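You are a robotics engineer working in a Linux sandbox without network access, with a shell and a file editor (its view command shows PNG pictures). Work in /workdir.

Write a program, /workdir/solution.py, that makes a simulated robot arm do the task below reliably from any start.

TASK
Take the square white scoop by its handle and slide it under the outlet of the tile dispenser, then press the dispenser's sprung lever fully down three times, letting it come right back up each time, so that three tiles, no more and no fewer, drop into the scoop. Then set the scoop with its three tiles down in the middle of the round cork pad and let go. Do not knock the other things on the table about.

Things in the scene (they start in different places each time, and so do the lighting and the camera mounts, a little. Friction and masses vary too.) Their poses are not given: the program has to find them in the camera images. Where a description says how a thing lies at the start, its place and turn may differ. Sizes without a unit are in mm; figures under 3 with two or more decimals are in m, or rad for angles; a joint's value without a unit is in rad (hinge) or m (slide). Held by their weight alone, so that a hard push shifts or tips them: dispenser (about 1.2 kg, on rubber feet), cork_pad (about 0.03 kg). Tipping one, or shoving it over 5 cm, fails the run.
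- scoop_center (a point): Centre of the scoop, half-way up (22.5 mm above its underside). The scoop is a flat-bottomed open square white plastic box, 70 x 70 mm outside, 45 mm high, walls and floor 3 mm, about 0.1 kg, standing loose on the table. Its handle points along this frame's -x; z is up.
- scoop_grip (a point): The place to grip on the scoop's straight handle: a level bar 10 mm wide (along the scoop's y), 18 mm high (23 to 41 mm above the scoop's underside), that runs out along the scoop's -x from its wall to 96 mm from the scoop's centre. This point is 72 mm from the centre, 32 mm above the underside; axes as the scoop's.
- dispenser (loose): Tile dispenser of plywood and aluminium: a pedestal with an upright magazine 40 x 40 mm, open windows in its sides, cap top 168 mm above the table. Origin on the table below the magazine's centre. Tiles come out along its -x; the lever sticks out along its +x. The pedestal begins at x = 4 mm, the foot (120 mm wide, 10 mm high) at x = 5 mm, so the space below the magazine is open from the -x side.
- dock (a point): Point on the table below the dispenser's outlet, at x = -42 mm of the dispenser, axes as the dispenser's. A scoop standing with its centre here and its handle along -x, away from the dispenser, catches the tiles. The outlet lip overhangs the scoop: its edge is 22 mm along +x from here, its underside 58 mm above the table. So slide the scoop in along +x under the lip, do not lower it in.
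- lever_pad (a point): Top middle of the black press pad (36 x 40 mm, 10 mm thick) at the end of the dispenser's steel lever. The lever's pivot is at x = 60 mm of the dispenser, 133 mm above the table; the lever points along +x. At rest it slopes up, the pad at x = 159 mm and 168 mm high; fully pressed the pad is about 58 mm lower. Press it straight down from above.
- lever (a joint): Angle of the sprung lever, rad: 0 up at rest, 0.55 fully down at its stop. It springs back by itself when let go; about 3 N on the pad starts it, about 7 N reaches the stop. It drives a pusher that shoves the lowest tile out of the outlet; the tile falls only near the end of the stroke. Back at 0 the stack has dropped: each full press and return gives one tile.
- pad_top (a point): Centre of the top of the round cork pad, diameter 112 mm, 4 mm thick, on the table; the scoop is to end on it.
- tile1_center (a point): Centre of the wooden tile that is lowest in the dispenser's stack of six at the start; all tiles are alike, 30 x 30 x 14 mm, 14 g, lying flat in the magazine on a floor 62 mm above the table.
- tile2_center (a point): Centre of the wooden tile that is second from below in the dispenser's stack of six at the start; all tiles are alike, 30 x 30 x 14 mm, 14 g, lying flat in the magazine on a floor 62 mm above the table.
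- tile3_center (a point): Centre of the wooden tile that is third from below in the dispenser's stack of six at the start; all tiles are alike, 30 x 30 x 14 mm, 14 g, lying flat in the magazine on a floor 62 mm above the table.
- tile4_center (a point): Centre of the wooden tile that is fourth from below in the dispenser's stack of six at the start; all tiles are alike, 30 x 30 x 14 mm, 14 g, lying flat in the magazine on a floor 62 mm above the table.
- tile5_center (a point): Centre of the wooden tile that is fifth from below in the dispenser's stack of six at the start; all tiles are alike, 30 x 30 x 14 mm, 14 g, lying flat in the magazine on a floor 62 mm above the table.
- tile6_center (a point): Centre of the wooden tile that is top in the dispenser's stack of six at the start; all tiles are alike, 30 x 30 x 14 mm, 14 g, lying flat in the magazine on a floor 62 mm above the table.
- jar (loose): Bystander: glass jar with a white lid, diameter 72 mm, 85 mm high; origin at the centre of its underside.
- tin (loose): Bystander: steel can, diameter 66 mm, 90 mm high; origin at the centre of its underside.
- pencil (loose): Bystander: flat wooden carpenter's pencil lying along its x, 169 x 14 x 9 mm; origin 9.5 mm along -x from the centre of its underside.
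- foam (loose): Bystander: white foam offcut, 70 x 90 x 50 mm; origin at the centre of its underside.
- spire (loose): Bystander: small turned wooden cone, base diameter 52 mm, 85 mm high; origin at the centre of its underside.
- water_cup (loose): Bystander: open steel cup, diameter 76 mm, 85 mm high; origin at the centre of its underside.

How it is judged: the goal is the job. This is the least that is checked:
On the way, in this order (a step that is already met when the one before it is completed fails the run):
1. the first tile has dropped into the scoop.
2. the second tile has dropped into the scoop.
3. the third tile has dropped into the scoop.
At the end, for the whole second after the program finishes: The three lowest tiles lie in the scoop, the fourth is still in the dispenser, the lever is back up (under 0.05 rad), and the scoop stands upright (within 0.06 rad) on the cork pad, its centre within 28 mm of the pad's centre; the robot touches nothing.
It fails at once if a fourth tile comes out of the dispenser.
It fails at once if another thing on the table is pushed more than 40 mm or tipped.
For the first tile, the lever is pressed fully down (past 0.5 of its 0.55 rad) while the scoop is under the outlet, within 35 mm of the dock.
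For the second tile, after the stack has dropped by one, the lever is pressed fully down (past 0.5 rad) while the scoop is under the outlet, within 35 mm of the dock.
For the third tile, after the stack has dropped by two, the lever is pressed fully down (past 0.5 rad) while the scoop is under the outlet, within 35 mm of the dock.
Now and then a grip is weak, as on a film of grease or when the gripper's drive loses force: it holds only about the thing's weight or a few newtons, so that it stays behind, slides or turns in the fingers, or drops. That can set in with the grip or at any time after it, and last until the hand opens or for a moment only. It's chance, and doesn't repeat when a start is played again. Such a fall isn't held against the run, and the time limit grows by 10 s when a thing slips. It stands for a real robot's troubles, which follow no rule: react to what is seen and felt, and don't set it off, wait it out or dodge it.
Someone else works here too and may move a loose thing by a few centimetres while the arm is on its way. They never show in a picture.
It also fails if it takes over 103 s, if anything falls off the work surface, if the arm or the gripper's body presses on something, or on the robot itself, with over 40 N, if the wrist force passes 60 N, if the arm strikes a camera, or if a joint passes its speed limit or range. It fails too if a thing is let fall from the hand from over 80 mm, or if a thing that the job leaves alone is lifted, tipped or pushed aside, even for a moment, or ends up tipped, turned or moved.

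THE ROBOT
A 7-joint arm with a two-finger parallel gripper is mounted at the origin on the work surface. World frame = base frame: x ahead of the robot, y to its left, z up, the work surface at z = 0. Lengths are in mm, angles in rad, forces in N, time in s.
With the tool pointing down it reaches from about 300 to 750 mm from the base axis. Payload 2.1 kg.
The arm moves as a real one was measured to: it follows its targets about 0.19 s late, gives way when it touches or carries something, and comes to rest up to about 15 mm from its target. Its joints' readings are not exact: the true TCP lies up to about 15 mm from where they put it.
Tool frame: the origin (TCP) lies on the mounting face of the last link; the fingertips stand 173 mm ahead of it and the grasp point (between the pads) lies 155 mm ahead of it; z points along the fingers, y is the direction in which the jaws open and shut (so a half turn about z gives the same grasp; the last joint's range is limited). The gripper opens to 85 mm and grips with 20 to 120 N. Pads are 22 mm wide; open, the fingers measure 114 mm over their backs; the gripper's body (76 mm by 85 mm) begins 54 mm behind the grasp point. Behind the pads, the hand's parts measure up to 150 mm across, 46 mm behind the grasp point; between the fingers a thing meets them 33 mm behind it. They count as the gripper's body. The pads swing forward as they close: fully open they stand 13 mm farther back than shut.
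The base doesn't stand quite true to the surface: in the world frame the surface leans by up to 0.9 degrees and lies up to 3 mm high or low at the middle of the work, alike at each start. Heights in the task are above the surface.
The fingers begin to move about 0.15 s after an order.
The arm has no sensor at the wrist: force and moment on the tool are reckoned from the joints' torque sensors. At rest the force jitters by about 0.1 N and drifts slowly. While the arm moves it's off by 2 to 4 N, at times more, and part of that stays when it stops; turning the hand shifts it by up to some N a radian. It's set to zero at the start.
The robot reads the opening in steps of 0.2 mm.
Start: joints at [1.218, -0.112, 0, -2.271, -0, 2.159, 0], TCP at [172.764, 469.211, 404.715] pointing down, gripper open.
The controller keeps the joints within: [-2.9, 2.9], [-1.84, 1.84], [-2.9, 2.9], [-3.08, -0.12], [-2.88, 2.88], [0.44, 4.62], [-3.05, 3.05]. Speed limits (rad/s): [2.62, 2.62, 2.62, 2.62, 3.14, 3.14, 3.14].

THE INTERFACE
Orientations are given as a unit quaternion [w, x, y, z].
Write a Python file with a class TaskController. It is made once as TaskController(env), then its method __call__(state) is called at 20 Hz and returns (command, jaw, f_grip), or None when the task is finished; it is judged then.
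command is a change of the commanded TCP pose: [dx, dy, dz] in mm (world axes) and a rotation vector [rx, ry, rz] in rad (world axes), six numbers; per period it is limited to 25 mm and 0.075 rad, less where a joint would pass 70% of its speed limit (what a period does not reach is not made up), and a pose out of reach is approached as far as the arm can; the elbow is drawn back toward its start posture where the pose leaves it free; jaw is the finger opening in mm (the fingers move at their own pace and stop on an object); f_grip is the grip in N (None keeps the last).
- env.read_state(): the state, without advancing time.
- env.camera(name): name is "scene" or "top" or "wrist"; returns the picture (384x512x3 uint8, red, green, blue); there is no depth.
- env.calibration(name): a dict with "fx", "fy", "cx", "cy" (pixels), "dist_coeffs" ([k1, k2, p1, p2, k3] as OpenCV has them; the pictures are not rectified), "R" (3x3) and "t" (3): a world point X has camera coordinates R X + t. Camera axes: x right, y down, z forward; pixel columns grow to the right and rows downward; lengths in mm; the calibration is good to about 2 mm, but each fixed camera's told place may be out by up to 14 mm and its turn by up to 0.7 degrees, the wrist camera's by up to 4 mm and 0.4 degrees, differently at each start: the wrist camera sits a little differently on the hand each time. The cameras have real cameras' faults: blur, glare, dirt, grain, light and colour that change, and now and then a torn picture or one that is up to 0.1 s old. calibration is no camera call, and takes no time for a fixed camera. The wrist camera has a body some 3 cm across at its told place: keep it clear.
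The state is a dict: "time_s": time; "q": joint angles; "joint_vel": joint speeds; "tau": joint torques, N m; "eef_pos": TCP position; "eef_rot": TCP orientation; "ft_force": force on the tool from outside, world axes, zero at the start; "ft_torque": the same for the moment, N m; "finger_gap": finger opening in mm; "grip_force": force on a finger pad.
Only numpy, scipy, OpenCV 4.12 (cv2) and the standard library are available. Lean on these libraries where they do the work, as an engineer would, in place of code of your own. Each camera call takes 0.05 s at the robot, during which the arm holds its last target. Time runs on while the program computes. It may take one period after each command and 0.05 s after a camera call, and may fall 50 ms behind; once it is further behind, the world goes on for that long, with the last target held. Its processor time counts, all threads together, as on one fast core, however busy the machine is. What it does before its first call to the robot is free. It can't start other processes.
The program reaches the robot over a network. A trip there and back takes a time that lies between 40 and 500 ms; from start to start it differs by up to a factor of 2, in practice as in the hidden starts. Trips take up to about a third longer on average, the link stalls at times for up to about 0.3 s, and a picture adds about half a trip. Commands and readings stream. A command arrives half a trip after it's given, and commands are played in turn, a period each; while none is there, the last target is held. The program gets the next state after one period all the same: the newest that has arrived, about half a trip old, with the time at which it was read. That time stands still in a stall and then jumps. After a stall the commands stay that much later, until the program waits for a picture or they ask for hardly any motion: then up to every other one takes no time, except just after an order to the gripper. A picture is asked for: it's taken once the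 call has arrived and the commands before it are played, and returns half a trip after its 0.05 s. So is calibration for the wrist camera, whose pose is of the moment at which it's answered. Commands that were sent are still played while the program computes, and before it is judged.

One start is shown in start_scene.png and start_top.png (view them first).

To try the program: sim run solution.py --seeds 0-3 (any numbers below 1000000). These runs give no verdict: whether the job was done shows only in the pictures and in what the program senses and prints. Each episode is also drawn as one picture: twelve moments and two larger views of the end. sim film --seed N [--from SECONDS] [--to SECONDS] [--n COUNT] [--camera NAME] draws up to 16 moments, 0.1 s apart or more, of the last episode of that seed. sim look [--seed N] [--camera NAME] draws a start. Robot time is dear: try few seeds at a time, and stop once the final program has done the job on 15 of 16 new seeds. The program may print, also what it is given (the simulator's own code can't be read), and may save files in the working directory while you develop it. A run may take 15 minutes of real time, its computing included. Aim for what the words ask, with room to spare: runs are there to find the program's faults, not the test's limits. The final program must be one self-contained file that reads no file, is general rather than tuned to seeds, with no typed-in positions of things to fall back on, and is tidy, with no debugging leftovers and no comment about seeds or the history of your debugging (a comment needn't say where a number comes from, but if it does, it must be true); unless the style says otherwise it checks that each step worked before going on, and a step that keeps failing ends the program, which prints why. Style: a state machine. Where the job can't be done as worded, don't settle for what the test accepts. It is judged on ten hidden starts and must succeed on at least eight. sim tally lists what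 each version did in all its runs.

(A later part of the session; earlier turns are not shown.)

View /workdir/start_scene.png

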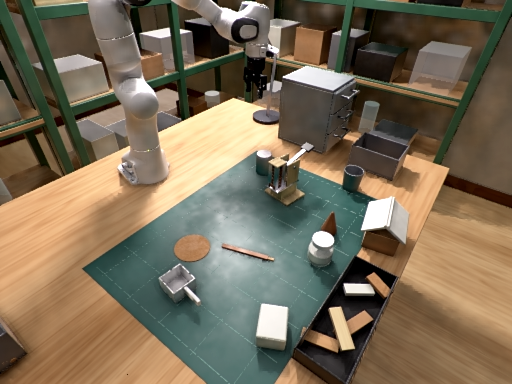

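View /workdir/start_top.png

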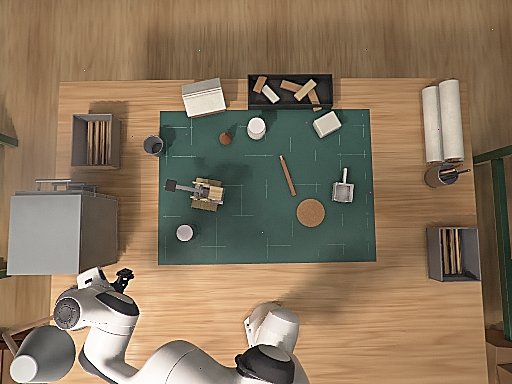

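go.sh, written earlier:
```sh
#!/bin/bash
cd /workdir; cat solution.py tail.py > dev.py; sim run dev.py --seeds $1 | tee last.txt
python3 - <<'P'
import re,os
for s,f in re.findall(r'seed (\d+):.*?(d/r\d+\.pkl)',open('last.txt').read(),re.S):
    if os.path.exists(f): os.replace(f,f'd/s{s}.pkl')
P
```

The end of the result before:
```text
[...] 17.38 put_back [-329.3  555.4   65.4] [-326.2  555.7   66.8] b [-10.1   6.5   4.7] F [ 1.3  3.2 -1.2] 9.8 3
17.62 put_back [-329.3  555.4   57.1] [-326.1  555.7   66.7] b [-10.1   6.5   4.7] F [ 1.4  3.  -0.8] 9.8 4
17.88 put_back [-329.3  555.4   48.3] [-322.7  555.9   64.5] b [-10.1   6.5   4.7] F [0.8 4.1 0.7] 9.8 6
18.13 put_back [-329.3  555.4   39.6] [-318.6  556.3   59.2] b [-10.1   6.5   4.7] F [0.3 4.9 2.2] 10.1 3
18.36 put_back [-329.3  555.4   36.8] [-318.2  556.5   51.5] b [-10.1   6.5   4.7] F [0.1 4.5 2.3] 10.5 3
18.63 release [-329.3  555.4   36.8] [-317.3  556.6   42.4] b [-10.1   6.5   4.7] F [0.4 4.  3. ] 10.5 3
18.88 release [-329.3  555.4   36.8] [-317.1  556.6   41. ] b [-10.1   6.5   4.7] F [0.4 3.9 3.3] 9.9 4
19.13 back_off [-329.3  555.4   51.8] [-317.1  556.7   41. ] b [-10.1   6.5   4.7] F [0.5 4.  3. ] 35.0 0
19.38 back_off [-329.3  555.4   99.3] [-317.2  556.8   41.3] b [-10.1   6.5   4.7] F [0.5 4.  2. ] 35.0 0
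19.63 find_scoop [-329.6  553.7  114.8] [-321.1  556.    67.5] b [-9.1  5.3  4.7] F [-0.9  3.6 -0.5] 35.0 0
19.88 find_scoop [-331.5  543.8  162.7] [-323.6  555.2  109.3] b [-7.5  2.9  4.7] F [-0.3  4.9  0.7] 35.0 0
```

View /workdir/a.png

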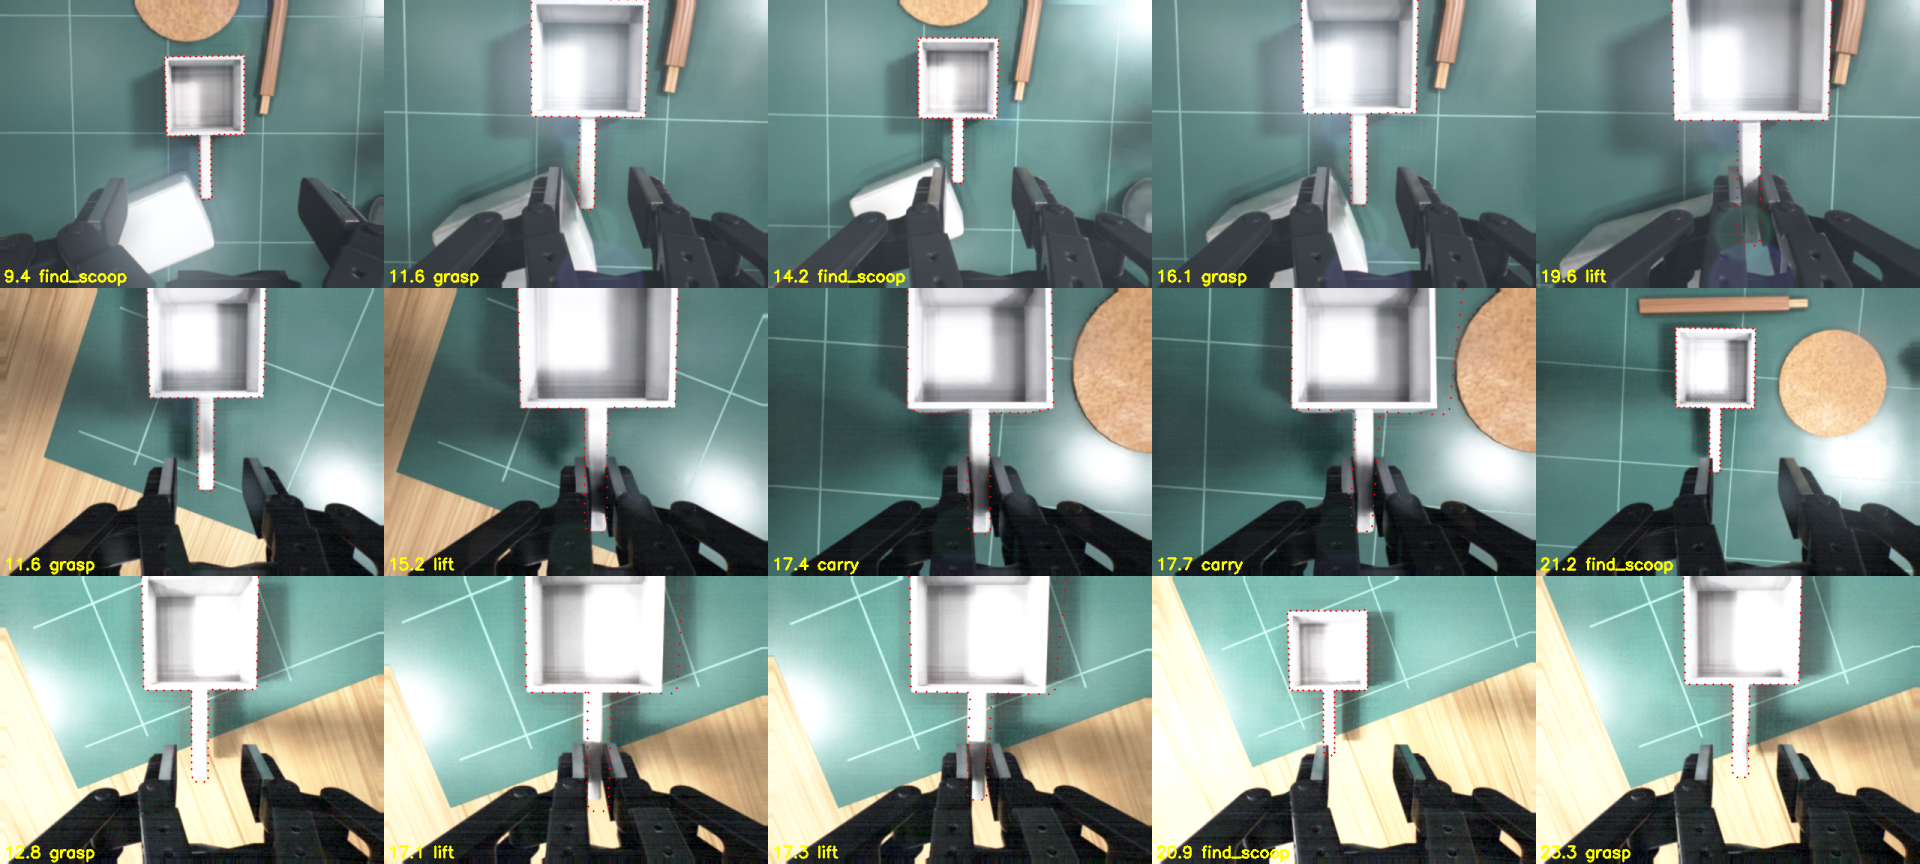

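```bash
cd /workdir; python3 - <<'E'
from ed import *
rep("def plan_docking(",'''def plan_grasp(scoop, tall):
    """Grip and jaw opening: narrower and nearer the box if a tall thing stands by the handle."""
    options = []
    for forward, jaw in ((0, 35), (0, 27), (6, 27), (11, 24)):
        grip = pose(forward) @ GRIP
        sides = np.outer((-1, 1), jaw / 2 + np.array((0, 7, 14))).ravel()
        fingers = apply(scoop @ grip, list(product(np.linspace(-14, 14, 5), sides, [0])))
        options.append((min(clearance(fingers @ (1, 1j, 0), tall).min(), 9), grip, jaw))
    return max(options, key=lambda option: option[0])[1:]


def plan_docking(''')
rep("JAW_AROUND_HANDLE = 35\n","")
rep("        self.grip = GRIP            # the hand in the frame of the held scoop\n","        self.planned_grip = self.open_jaw = None\n        self.grip = None            # the hand in the frame of the held scoop, as last measured\n")
rep('''        arm.jaw = JAW_AROUND_HANDLE
        yield from arm.shift(pose(z=48) @ self.scoop @ GRIP, speed=250, ramp=6)
        yield from arm.settle(4)
''','''        self.planned_grip, self.open_jaw = plan_grasp(self.scoop, self.obstacles(TALL_THINGS))
        self.grip, arm.jaw = self.planned_grip, self.open_jaw
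        yield from arm.shift(pose(z=48) @ self.scoop @ self.grip, speed=250, ramp=6)
        yield from arm.settle(5)
''')
rep("        self.scoop, self.grip = fit.pose, GRIP\n","        self.scoop = fit.pose\n")
rep("arm.shift(self.scoop @ GRIP, speed=80","arm.shift(self.scoop @ self.grip, speed=80")
rep("arm.pushed(10)","arm.pushed(9)")
rep("arm.jaw = JAW_AROUND_HANDLE","arm.jaw = self.open_jaw")
rep('''        rough = self.layout[name]
''','''        if name in self.first_seen:
            return self.first_seen[name]
        rough = self.layout[name]
''')
between("        for _ in range(2):\n            view = arm.wrist_view()","        self.setback(\"the grip on",'''        for _ in range(2):
            if not self.holding():
                break
            view = arm.wrist_view()
            fit = view.locate(SCOOP, arm.hand_in_view @ inv(self.grip), 15, 0, IN_HAND)
            if not trusted(fit, 0.7, 18):
                continue
            grip = inv(fit.pose) @ arm.hand_in_view
            x, _, z, _, pitch, _ = coords(inv(self.planned_grip) @ grip)
            if abs(x) > 9 or abs(z) > 9 or abs(pitch) > 0.08:
                break
            self.scoop, self.grip = fit.pose, grip
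            return view
''')
between("        steps = np.arange(-60, 61","            self.report(\"  the dispenser has",'''
        def best_within(radius):
            steps = np.arange(-radius, radius + 1, 3.0)
            return candidates(top, before[:3, 3] + list(product(steps, steps, [0])), DISPENSER,
                              coords(before)[3] + np.linspace(-0.36, 0.36, 13))[0]

        (stayed, _), (moved, now) = best_within(6), best_within(60)
        if moved > max(0.35, stayed + 0.12):
''')
rep('''    def look_from(self, *route):
        yield from self.arm.move(*route)
''','''    def look_from(self, hand):
        """Take a wrist picture; a repeated state looks from a little aside, to get out of glare."""
        aside = 15 * 1j ** self.repeats if self.repeats else 0
        yield from self.arm.move(hand @ pose(aside.real, aside.imag))
''')
rep('''                state = yield from state()
''','''                following = yield from state()
                self.repeats = self.repeats + 1 if following == state else 0
                state = following
''')
rep("        self.setbacks = Counter()\n","        self.setbacks = Counter()\n        self.repeats = 0            # of the current state in a row\n")
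between("        fit = view.locate(DISPENSER, guess, 78","            return self.find_dispenser",'''        fit = view.locate(DISPENSER, guess, 78, 0.28, LEANING)
        if not trusted(fit, 0.7, 70):
            self.setback("the dispenser is not seen clearly")
            end_for_end = view.locate(DISPENSER, guess @ pose(110, yaw=np.pi), 78, 0.28, LEANING)
            fit = max(fit, end_for_end, key=lambda f: f.points)
            self.dispenser = pose(*coords(fit.pose)[:4]) if trusted(fit, 0.35) else None
''')
between("    def find_scoop","    def grasp",'''    def find_scoop(self):
        """Measure the scoop from above, and the foam too if it lies near the handle."""
        spot = apply(self.scoop, (-15, 0, 0)) + (0, 0, 310)
        view = yield from self.look_from(self.arm.over(spot, coords(self.scoop)[3]))
        fit = view.locate(SCOOP, self.scoop, 66, 0.7, STANDING)
        if not trusted(fit, 0.8, 60):
            fit = max(fit, view.locate(SCOOP, self.scoop, 99, np.pi, LEANING), key=lambda f: f.points)
        if not trusted(fit, points=60):
            self.setback("the scoop is not seen clearly")
            return self.find_scoop
        self.scoop = fit.pose
        if abs(np.sin((coords(self.scoop)[3] - self.arm.goal[3]) / 2)) > 0.14:
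            self.setback("the scoop is turned otherwise than expected")
            return self.find_scoop
        if "foam" in self.layout and distance(self.expected("foam"), self.scoop @ GRIP) < 130:
            view.hide(SCOOP, self.scoop)
            fit = view.locate(FOAM, self.expected("foam"), 24, 0.14, ON_TABLE)
            if trusted(fit, 0.5, 20):
                self.first_seen["foam"] = fit.pose
        return self.grasp

''')
rep('''    def find_pad(self):
''','''    def find_pad(self):
        """Measure the pad on the way to the scoop, and choose the way into the dock."""
''')
rep('''        yield from arm.shift(*[T @ self.grip for T in route], speed=60)
        yield from arm.settle(5)
''','''        if (yield from arm.shift(*[T @ self.grip for T in route], speed=60, stop=self.slipping)):
            yield from arm.settle(6, stop=self.slipping)
            if self.check_grip():
                return self.carry
        return self.put_back
''')
rep("        return self.carry if self.check_grip() else self.put_back\n\n    def carry","\n    def carry")
between("            arrived = yield","        return self.place if",'''            if not (yield from arm.follow(route, CARRY_SPEED, CARRY_TURN, stop=self.slipping)):
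                return self.put_back
            yield from arm.settle()
''')
rep('''        self.setback("the grip on the scoop gave way")
        return None''',"        return None")
between("    def holding(self):","    def check_grip",'''    def slipping(self):
        """Whether the fingers lack a firm grip on something as wide as the handle."""
        state = self.arm.state
        return not (HOLDING_GAP[0] < state["finger_gap"] < HOLDING_GAP[1]
                    and state["grip_force"] > 0.6 * GRIP_FORCE)

''')
rep("            if not self.holding():\n","            if self.slipping():\n")
rep("            if self.holding():\n","            if not self.slipping():\n")
rep("        for _ in range(40):\n            yield\n            if not self.slip","        for _ in range(30):\n            yield\n            if not self.slip")
rep('''        yield from self.lower_onto(self.dispenser[2, 3] + 2)
''','''        yield from self.lower_onto((self.dispenser[2, 3] + self.pad[2, 3]) / 2)
        self.setback("the grip on the scoop gave way")
''')
between("        if self.tiles == TILES_WANTED:\n            return self.inspect_pad","        return self.inspect_dock if norm",'''        if self.tiles == TILES_WANTED and distance(self.scoop, self.pad) < 30:
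            return self.inspect_pad
''')
rep("        yield from arm.settle(4)\n        arm.trimming = False","        yield from arm.settle(6)\n        arm.trimming = False")
rep('''        print("press", self.stop_felt, round(left, 1), round(force, 1), round(arm.goal[2] - end, 1))\n''',"")
rep('''        print("skew", coords(self.docking.docked)[3])\n''',"")
save()
import pickle; from solution import *
for k,l in pickle.load(open('d/lay.pkl','rb')).items():
    c=unwound(pose(20,-20)@l['scoop']@GRIP); q=c[3]-mid_heading(*c[:2])
    if abs(q)>2.6 or not 400<norm(c[:2])<700: print(k,round(q,2),round(norm(c[:2])))
E
grep -n "print" solution.py; ./go.sh 9,23,10,21; python3 sm.py 9 23 10 21
```

View /workdir/b.png

```text
2 -2.75 575
5 0.55 708
15 1.68 709
17 0.86 718
18 2.0 702
20 -0.03 716
23 -2.67 677
29 2.72 560
37 -0.97 704
686:        print(f"{self.arm.state['time_s']:5.1f} s  {text}")
seed 9: ran (71.28 s, 1.21 s of it while the program computed)
  peaks (forces smoothed over 0.04 s; joint_speed as a share of its limit): {'wrist_N': 11.06, 'joint_speed': 0.34}; upsets: ['scoop was moved 22 mm at 8.0 s']
  printed:
    d/r216747556.pkl
     35.2 s    tile 1: stop felt True, new wood seen True
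     44.4 s    tile 2: stop felt True, new wood seen True
     54.5 s    tile 3: stop felt True, new wood seen True
     69.8 s  done: the scoop stands on the pad with 3 tiles
seed 23: ran (100.82 s, 1.52 s of it while the program computed)
  peaks (forces smoothed over 0.04 s; joint_speed as a share of its limit): {'wrist_N': 10.8, 'joint_speed': 0.36}; upsets: ['scoop was moved 27 mm at 10.3 s']
  printed:
    d/r216747470.pkl
     18.7 s    the grip on the scoop gave way
     47.9 s    tile 1: stop felt True, new wood seen True
     57.4 s    tile 2: stop felt True, new wood seen True
     68.1 s    tile 3: stop felt True, new wood seen True
     72.4 s    the grip on the scoop gave way
     80.5 s    the grip on the scoop gave way
     99.3 s  done: the scoop stands on the pad with 3 tiles
seed 10: ran (77.83 s, 1.12 s of it while the program computed)
  peaks (forces smoothed over 0.04 s; joint_speed as a share of its limit): {'wrist_N': 10.2, 'joint_speed': 0.42}
  printed:
    d/r216748615.pkl
     42.0 s    tile 1: stop felt True, new wood seen True
     51.0 s    tile 2: stop felt True, new wood seen True
     61.3 s    tile 3: stop felt True, new wood seen True
     76.4 s  done: the scoop stands on the pad with 3 tiles
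seed 21: ran (86.43 s, 1.48 s of it while the program computed)
  peaks (forces smoothed over 0.04 s; joint_speed as a share of its limit): {'wrist_N': 9.51, 'joint_speed': 0.46}
  printed:
    d/r216747574.pkl
     20.1 s    the grip on the scoop gave way
     50.2 s    tile 1: stop felt True, new wood seen True
     59.3 s    tile 2: stop felt True, new wood seen True
     69.8 s    tile 3: stop felt True, new wood seen True
     85.0 s  done: the scoop stands on the pad with 3 tiles
seed 9 drawn, picture: /workdir/pics/film_12_9.png
seed 10 drawn, picture: /workdir/pics/film_12_10.png
seed 21 drawn, picture: /workdir/pics/film_12_21.png
seed 23 drawn, picture: /workdir/pics/film_12_23.png
4 run
9 {'find_scoop:FOA': (0.59, 34)} q4 -2.27 -1.28 q7 1.56 off 1.4
23 {} q4 -2.82 -1.67 q7 2.56 off 1.0
10 {'find_scoop:FOA': (0.62, 54)} q4 -2.91 -1.51 q7 2.29 off 2.4
21 {'find_scoop:FOA': (0.55, 12), 'place:COR': (0.76, 34)} q4 -2.79 -1.42 q7 2.53 off 2.3
```

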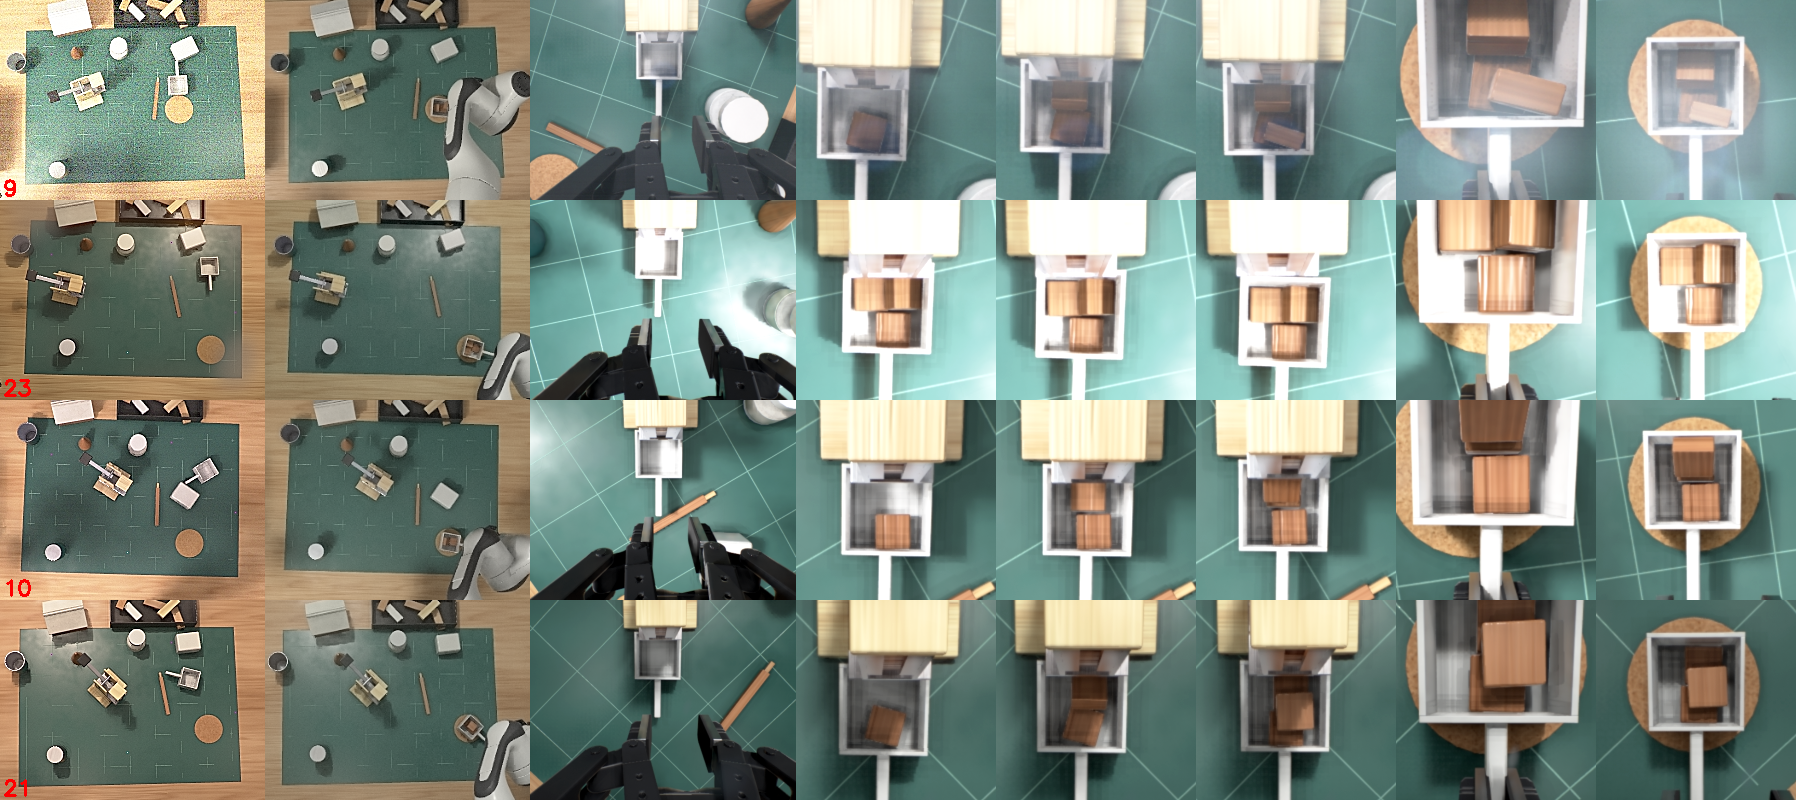

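```bash
cd /workdir; python3 show.py 23 68 92; python3 tr.py 23 16 19 4; echo; python3 tr.py 23 68 87 5; echo; python3 tr.py 21 17.5 20 4
```

```text
0.1 survey | 0.1 find_dispenser | 5.1 find_pad | 9.3 find_scoop | 11.6 grasp | 15.8 lift | 17.3 put_back | 18.7   the grip on the scoop gave way | 18.7 release | 19.1 back_off | 19.6 find_scoop | 20.9 grasp | 25.6 lift | 27.5 carry | 32.1 dock | 36.3 release | 36.7 back_off | 37.2 inspect_dock | 38.6 sight_lever | 40.6 press | 45.6 inspect_dock | 47.9   tile 1: stop felt True, new wood seen True | 47.9 sight_lever | 49.9 press | 54.9 inspect_dock | 57.4   tile 2: stop felt True, new wood seen True | 57.4 sight_lever | 59.4 press | 64.8 sight_lever | 66.3 inspect_dock | 68.1   tile 3: stop felt True, new wood seen True | 68.1 grasp | 71.6 lift | 71.8 put_back | 72.4   the grip on the scoop gave way | 72.4 release | 72.8 back_off | 73.4 inspect_dock | 74.7 grasp | 79.7 lift | 79.9 put_back | 80.5   the grip on the scoop gave way | 80.5 release | 81.0 back_off | 81.5 inspect_dock | 82.9 grasp | 88.0 lift | 90.1 carry | 95.0 place | 97.1 release | 97.5 back_off | 98.0 inspect_pad | 99.3 done: the scoop stands on the pad with 3 tiles
68.1 inspect_dock DISPENSER [559.  215.6  12.2] [ 1.358 -0.     0.002] 1.00 44
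68.1 inspect_dock SCOOP [548.8 174.1  17. ] [1.343 0.    0.002] 0.99 92
69.8 grasp SCOOP [549.6 173.8  12. ] [1.35 0.   0.  ] 0.93 101
74.7 inspect_dock DISPENSER [558.8 215.9  11.9] [ 1.358 -0.     0.002] 1.00 44
74.7 inspect_dock SCOOP [551.8 168.   17.6] [1.336 0.    0.   ] 0.93 100
76.8 grasp SCOOP [553.  167.1  12.5] [ 1.342 -0.    -0.001] 0.92 99
82.9 inspect_dock DISPENSER [558.8 216.   11.1] [ 1.36  -0.     0.002] 1.00 44
82.9 inspect_dock SCOOP [551.9 161.3  17.3] [1.328 0.    0.001] 0.95 106
85.2 grasp SCOOP [553.2 160.4  12.7] [ 1.332 -0.    -0.001] 0.93 101
90.1 lift SCOOP [552.9 148.9  31.9] [ 1.325 -0.008  0.003] 0.92 59 grip [-72.615   0.837  40.622   0.007  -0.001  -0.   ]
16.19 lift [-473.4 -156.4   66.9] [-473.8 -157.3   48.7] b [ 6.9 -5.7  2.5] F [-11.8   5.2  -2.4] 7.2 101
16.38 lift [-473.4 -156.4   69.9] [-474.8 -160.8   52.2] b [ 6.  -5.2  2.5] F [-11.5   4.4  -3.2] 7.2 101
16.59 lift [-473.4 -156.4   69.9] [-475.5 -164.2   61.4] b [ 3.7 -4.   2.5] F [-11.2   4.5  -3.6] 7.2 101
16.79 lift [-473.4 -156.4   69.9] [-475.4 -164.1   66. ] b [ 1.2 -2.7  2.5] F [-10.8   4.7  -3.4] 7.2 101
16.99 lift [-473.4 -156.4   69.9] [-475.  -162.6   65.5] b [-1.1 -1.6  3.3] F [-10.4   5.2  -3. ] 7.2 101
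17.18 lift [-473.4 -156.4   69.9] [-474.6 -161.2   64.8] b [-2.9 -0.8  5. ] F [-10.7   4.7  -2.1] 7.2 101
17.38 put_back [-473.4 -156.4   68.6] [-474.3 -160.6   66. ] b [-3.7 -0.4  5.9] F [-10.4   4.4  -2.5] 9.6 13
17.59 put_back [-473.4 -156.4   62. ] [-474.1 -160.6   69.1] b [-3.7 -0.4  5.9] F [-9.9  5.4 -2. ] 9.6 12
17.77 put_back [-473.4 -156.4   55. ] [-473.9 -159.2   68.2] b [-3.7 -0.4  5.9] F [-10.4   4.6  -1. ] 9.6 11
17.98 put_back [-473.4 -156.4   48. ] [-473.  -154.    63.2] b [-3.7 -0.4  5.9] F [-11.8   4.9  -0.6] 9.6 11
18.19 put_back [-473.4 -156.4   41. ] [-472.5 -151.2   57.4] b [-3.7 -0.4  5.9] F [-11.5   4.8  -0.7] 9.6 11
18.38 put_back [-473.4 -156.4   38.1] [-472.5 -150.3   51.2] b [-3.7 -0.4  5.9] F [-12.    4.8  -0.3] 9.6 12
18.59 put_back [-473.4 -156.4   38.1] [-472.5 -150.1   45.9] b [-3.7 -0.4  5.9] F [-12.5   4.9  -0.1] 9.6 13
18.79 release [-473.4 -156.4   38.1] [-472.6 -150.7   45. ] b [-3.7 -0.4  5.9] F [-12.5   5.    1.3] 7.2 102
18.99 release [-473.4 -156.4   38.1] [-472.6 -150.7   45. ] b [-3.7 -0.4  5.9] F [-11.7   5.1  -1.8] 9.8 16

68.31 grasp [-110.1   -7.3  176.6] [-108.    -2.9  221.8] b [-5.1  7.1  4.3] F [-13.8  -2.9  -1.1] 0.0 0
68.58 grasp [-114.2   -1.8  116.2] [-107.    -0.8  204.2] b [-1.9  6.1  4. ] F [-12.   -3.2  -0.4] 34.0 0
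68.83 grasp [-115.7    0.2   93.8] [-109.5    3.9  145.2] b [1.2 4.3 3.8] F [-14.2  -4.   -0.6] 35.0 0
69.08 grasp [-115.7    0.2   93.8] [-113.6    6.3   96.9] b [4.2 2.4 3.6] F [-13.6  -2.2  -1.1] 35.0 0
69.33 grasp [-115.7    0.2   93.8] [-116.3    5.    90.1] b [6.7 1.9 5.1] F [-12.9  -3.4  -0. ] 35.0 0
69.56 grasp [-115.7    0.2   92.8] [-116.2    1.2   92.8] b [7.6 1.9 5.8] F [-14.   -3.7  -0.6] 35.0 0
70.03 grasp [-115.8   -0.3   75.8] [-115.4   -0.9   94.5] b [7.2 1.9 5.6] F [-14.   -2.7  -2. ] 35.0 0
70.28 grasp [-115.8   -0.8   55.9] [-115.2   -0.9   90.8] b [6.7 1.8 5.5] F [-13.6  -2.8  -0.4] 35.0 0
70.55 grasp [-115.9   -1.2   41.1] [-116.1   -0.6   70.1] b [6.4 1.8 5.4] F [-14.4  -4.3   1. ] 35.0 0
70.79 grasp [-115.9   -1.2   40.8] [-117.1    0.9   49.8] b [6.9 2.1 5.5] F [-14.3  -5.3  -0.2] 35.0 0
71.05 grasp [-115.9   -1.2   40.8] [-117.1    0.8   42.2] b [8.  2.5 5.5] F [-15.1  -4.4  -0.1] 35.0 0
71.30 grasp [-115.9   -1.2   40.8] [-116.    -1.2   43.7] b [8.  2.5 5.5] F [-14.2  -5.1  -0.3] 35.0 0
71.54 grasp [-115.9   -1.2   40.8] [-115.5   -1.5   44.1] b [8.  2.5 5.5] F [-14.2  -5.4  -0.8] 11.8 0
71.80 lift [-122.4   -1.2   44.8] [-115.2   -2.    44.4] b [7.6 2.2 4.3] F [-14.   -5.7  -0.8] 7.0 99
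72.05 put_back [-122.4   -1.2   39.3] [-116.9   -2.7   44.4] b [7.6 2.2 4.3] F [-13.8  -4.5  -1.4] 9.0 30
72.30 put_back [-122.4   -1.2   38. ] [-122.6   -4.9   44.2] b [7.6 2.2 4.3] F [-15.1  -4.6   2.2] 9.2 30
72.55 release [-122.4   -1.2   38. ] [-121.9   -5.1   44.1] b [7.6 2.2 4.3] F [-14.8  -5.1   2.3] 9.2 30
72.80 release [-122.4   -1.2   38. ] [-121.3   -4.8   43.5] b [7.6 2.2 4.3] F [-15.   -4.6   0.3] 18.8 0
73.04 back_off [-122.4   -1.1   73. ] [-120.3   -3.5   40.7] b [7.6 2.2 4.3] F [-14.8  -5.4  -0.2] 35.0 0
73.30 back_off [-122.4   -1.   108. ] [-118.8   -7.1   48. ] b [7.6 2.2 4.3] F [-14.4  -5.4  -3.8] 35.0 0
73.54 inspect_dock [-118.8   -3.5  134.8] [-113.3  -11.6   89. ] b [5.1 0.2 4.2] F [-13.4  -3.6   0.2] 35.0 0
73.79 inspect_dock [-109.4   -9.8  204.2] [-113.6  -10.7  117.7] b [ 2.  -2.7  4.7] F [-13.7  -1.7  -2.1] 35.0 0
74.05 inspect_dock [-107.2  -11.3  220. ] [-109.8  -12.9  166.2] b [-1.2 -4.4  5.4] F [-12.6  -2.9  -2.7] 35.0 0
74.29 inspect_dock [-107.2  -11.3  220. ] [-107.   -15.4  222.7] b [-3.8 -4.9  5.6] F [-14.2  -3.8  -0.4] 35.0 0
74.78 grasp [-107.9  -10.9  213.8] [-109.5  -11.2  225.8] b [-4.4 -4.1  2.6] F [-13.8  -3.   -1.6] 35.0 0
75.03 grasp [-113.4   -7.8  164.3] [-110.    -9.1  223.2] b [-3.7 -3.1  0.5] F [-14.3  -3.6   0.4] 35.0 0
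75.27 grasp [-119.6   -4.3  107.9] [-115.2   -4.8  194.3] b [-1.3 -1.6  0.1] F [-12.2  -4.    1.5] 35.0 0
75.51 grasp [-121.1   -3.4   94.3] [-122.4   -1.4  134.3] b [ 1.2  0.3 -0.3] F [-13.7  -2.8  -0.6] 35.0 0
75.77 grasp [-121.1   -3.4   94.3] [-126.1   -0.1   90. ] b [ 3.4  2.2 -0.1] F [-13.5  -1.4  -0.5] 35.0 0
76.02 grasp [-121.1   -3.4   94.3] [-124.7   -2.1   86.9] b [4.8 4.  3. ] F [-12.6  -2.1  -0.6] 35.0 0
76.28 grasp [-121.1   -3.4   94.3] [-121.6   -2.9   87.9] b [5.3 4.6 6.1] F [-12.6  -2.3  -0.5] 35.0 0
76.53 grasp [-121.1   -3.4   94.3] [-119.4   -3.8   89.1] b [5.2 4.2 8.7] F [-13.   -2.5  -0.2] 35.0 0
77.00 grasp [-121.2   -3.7   84.3] [-118.6   -5.8   93.1] b [4.2 3.4 9.5] F [-13.9  -1.9  -0.1] 35.0 0
77.25 grasp [-121.4   -4.4   64.4] [-118.6   -5.8   93.2] b [2.9 2.5 9.5] F [-13.6  -2.    0.1] 35.0 0
77.49 grasp [-121.6   -5.1   45.1] [-119.6   -4.8   83.8] b [2.  1.7 9.5] F [-11.8  -2.2   0.3] 35.0 0
77.75 grasp [-121.7   -5.2   41.3] [-121.4   -3.7   62.1] b [2.  1.5 9.5] F [-13.7  -2.7  -0. ] 35.0 0
78.00 grasp [-121.7   -5.2   41.3] [-122.7   -2.4   47.7] b [2.9 1.6 9.5] F [-14.8  -4.1  -0.3] 35.0 0
78.24 grasp [-121.7   -5.2   41.3] [-122.4   -2.9   46.9] b [4.  1.8 9. ] F [-14.5  -4.   -0.2] 35.0 0
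78.50 grasp [-121.7   -5.2   41.3] [-121.9   -3.6   47.3] b [4.9 1.8 6.4] F [-14.9  -4.4  -0.3] 35.0 0
78.74 grasp [-121.7   -5.2   41.3] [-121.7   -4.2   47.3] b [5.5 1.7 3.7] F [-15.1  -3.7  -0.5] 35.0 0
79.00 grasp [-121.7   -5.2   41.3] [-121.7   -4.1   44.8] b [6.  1.6 1.6] F [-14.8  -3.5   0.2] 35.0 0
79.23 grasp [-121.7   -5.2   41.3] [-121.9   -3.8   42. ] b [6.2 1.6 1.1] F [-15.1  -3.8  -0.6] 35.0 0
79.49 grasp [-121.7   -5.2   41.3] [-121.9   -3.5   40.5] b [6.2 1.6 1.1] F [-14.8  -4.1  -1. ] 26.7 0
79.75 lift [-123.4   -5.2   44. ] [-121.6   -4.1   40.7] b [6.5 1.5 1.3] F [-15.4  -3.6  -0.2] 7.4 100
79.99 put_back [-128.2   -5.3   42.7] [-121.7   -4.2   40.8] b [6.7 1.4 1.4] F [-15.5  -3.6  -1.3] 9.8 8
80.25 put_back [-128.2   -5.3   38.1] [-128.   -7.   41.] b [6.7 1.4 1.4] F [-15.   -4.   -1.5] 9.8 8
80.49 put_back [-128.2   -5.3   38.1] [-128.8   -6.9   40.2] b [6.7 1.4 1.4] F [-14.5  -4.1  -0.4] 9.8 8
80.75 release [-128.2   -5.3   38.1] [-128.1   -6.3   39.1] b [6.7 1.4 1.4] F [-14.3  -4.   -0.6] 9.8 8
81.00 back_off [-128.2   -5.3   45.6] [-127.7   -5.7   38.3] b [6.7 1.4 1.4] F [-14.4  -3.7  -0.9] 33.9 0
81.25 back_off [-128.2   -5.2   93.1] [-127.4   -5.7   38.1] b [6.7 1.4 1.4] F [-14.3  -3.5  -1.4] 35.0 0
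81.49 inspect_dock [-127.7   -5.3  110.7] [-123.4  -12.2   57.6] b [6.1 1.1 1.4] F [-14.9  -4.   -3.4] 35.0 0
81.75 inspect_dock [-117.7   -8.2  163.9] [-119.5  -15.6  102.9] b [ 2.9 -1.4  1.3] F [-16.7  -4.3  -0.3] 35.0 0
81.99 inspect_dock [-107.7  -11.1  217.3] [-119.2  -12.4  125.7] b [-0.2 -3.6  2. ] F [-13.9  -3.3  -4.2] 35.0 0
82.25 inspect_dock [-107.2  -11.3  220. ] [-109.5  -15.7  192. ] b [-3.2 -4.8  2.4] F [-12.5  -4.   -1.4] 35.0 0
82.50 inspect_dock [-107.2  -11.3  220. ] [-107.6  -12.9  225.3] b [-4.7 -4.8  1.8] F [-14.4  -2.   -1. ] 35.0 0
83.00 grasp [-109.2  -10.6  207.7] [-109.5  -10.2  222.6] b [-4.5 -4.   0.1] F [-13.6  -2.   -1.5] 35.0 0
83.25 grasp [-118.1   -7.6  152.3] [-111.1   -7.5  218.2] b [-3.4 -3.  -0.7] F [-14.2  -2.7   0.3] 35.0 0
83.49 grasp [-126.3   -4.8  101.6] [-118.6   -4.5  183. ] b [-0.9 -1.4 -1.2] F [-13.4  -2.7  -0.4] 35.0 0
83.73 grasp [-127.5   -4.4   94. ] [-128.3   -1.5  122.8] b [ 1.6  0.5 -1.9] F [-14.9  -2.6  -0.7] 35.0 0
84.00 grasp [-127.5   -4.4   94. ] [-131.1   -1.    86.2] b [ 3.7  1.8 -1.1] F [-13.8  -2.5  -1.6] 35.0 0
84.23 grasp [-127.5   -4.4   94. ] [-129.9   -3.    85.6] b [4.9 2.9 2. ] F [-13.1  -2.1   0.1] 35.0 0
84.49 grasp [-127.5   -4.4   94. ] [-128.7   -4.3   86.3] b [5.3 3.6 5.2] F [-12.7  -2.8   0.7] 35.0 0
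84.75 grasp [-127.5   -4.4   94. ] [-127.3   -5.4   87.6] b [5.1 3.8 8.3] F [-11.9  -3.3   0.9] 35.0 0
84.99 grasp [-127.5   -4.4   93. ] [-126.6   -6.6   90.1] b [ 4.2  3.6 10.3] F [-12.4  -2.7  -0.7] 35.0 0
85.47 grasp [-127.8   -5.    76.1] [-126.2   -8.1   93.9] b [ 2.4  3.4 10.3] F [-13.3  -2.4  -0.6] 35.0 0
85.74 grasp [-128.    -5.6   56.1] [-126.1   -7.3   92. ] b [ 0.8  3.1 10.3] F [-13.6  -2.4   0.4] 35.0 0
85.98 grasp [-128.2   -6.1   41.6] [-126.7   -4.1   76.7] b [ 0.5  2.6 10.3] F [-12.5  -2.8   0.5] 35.0 0
86.24 grasp [-128.2   -6.1   41.5] [-127.6   -2.5   55. ] b [ 1.4  2.  10.4] F [-13.7  -3.5  -1. ] 35.0 0
86.48 grasp [-128.2   -6.1   41.5] [-128.5   -2.3   47.5] b [ 3.1  1.7 10.4] F [-13.6  -3.3   0.5] 35.0 0
86.74 grasp [-128.2   -6.1   41.5] [-128.5   -3.8   48.1] b [4.3 1.6 8.5] F [-13.7  -3.7  -0.1] 35.0 0
86.98 grasp [-128.2   -6.1   41.5] [-128.4   -4.8   48.6] b [5.1 1.5 5.4] F [-13.3  -3.9   0. ] 35.0 0

18.00 carry [ -99.4 -220.7   64.8] [ -97.3 -219.5   64.4] b [-4.1  2.1  6.1] F [ 1.2  1.3 -1.3] 7.9 98
18.20 carry [-108.6 -240.4   64.1] [ -97.3 -219.5   64.6] b [-4.6  1.9  6.2] F [ 1.1  1.2 -1.4] 7.9 98
18.41 carry [-124.1 -263.6   63.7] [-101.5 -221.6   65. ] b [-4.7  1.9  6.2] F [ 1.1  0.9 -0.9] 7.9 98
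18.61 carry [-139.  -271.3   63.3] [-115.7 -233.4   69.1] b [-2.6  2.6  5.2] F [ 0.9  1.3 -0.8] 7.9 98
18.80 carry [-152.6 -268.    63.1] [-133.7 -252.9   71.9] b [-0.1  3.5  2.7] F [ 2.5 -0.5 -0.6] 7.9 97
19.02 put_back [-152.6 -268.    58.7] [-148.7 -263.7   69.2] b [-0.1  3.5  2.7] F [ 2.4 -1.1  0. ] 9.0 34
19.20 put_back [-152.6 -268.    51.7] [-155.1 -263.2   65.9] b [-0.1  3.5  2.7] F [ 2.1 -0.5 -0.8] 9.0 33
19.40 put_back [-152.6 -268.    44.7] [-155.5 -262.9   60.6] b [-0.1  3.5  2.7] F [ 3.  -0.7  1.2] 9.0 32
19.62 put_back [-152.6 -268.    38. ] [-155.  -261.5   52.7] b [-0.1  3.5  2.7] F [ 2.7 -2.2  0.6] 9.0 31
19.81 put_back [-152.6 -268.    36.1] [-153.4 -261.2   48.6] b [-0.1  3.5  2.7] F [ 3.3 -1.1  4. ] 9.0 33
```

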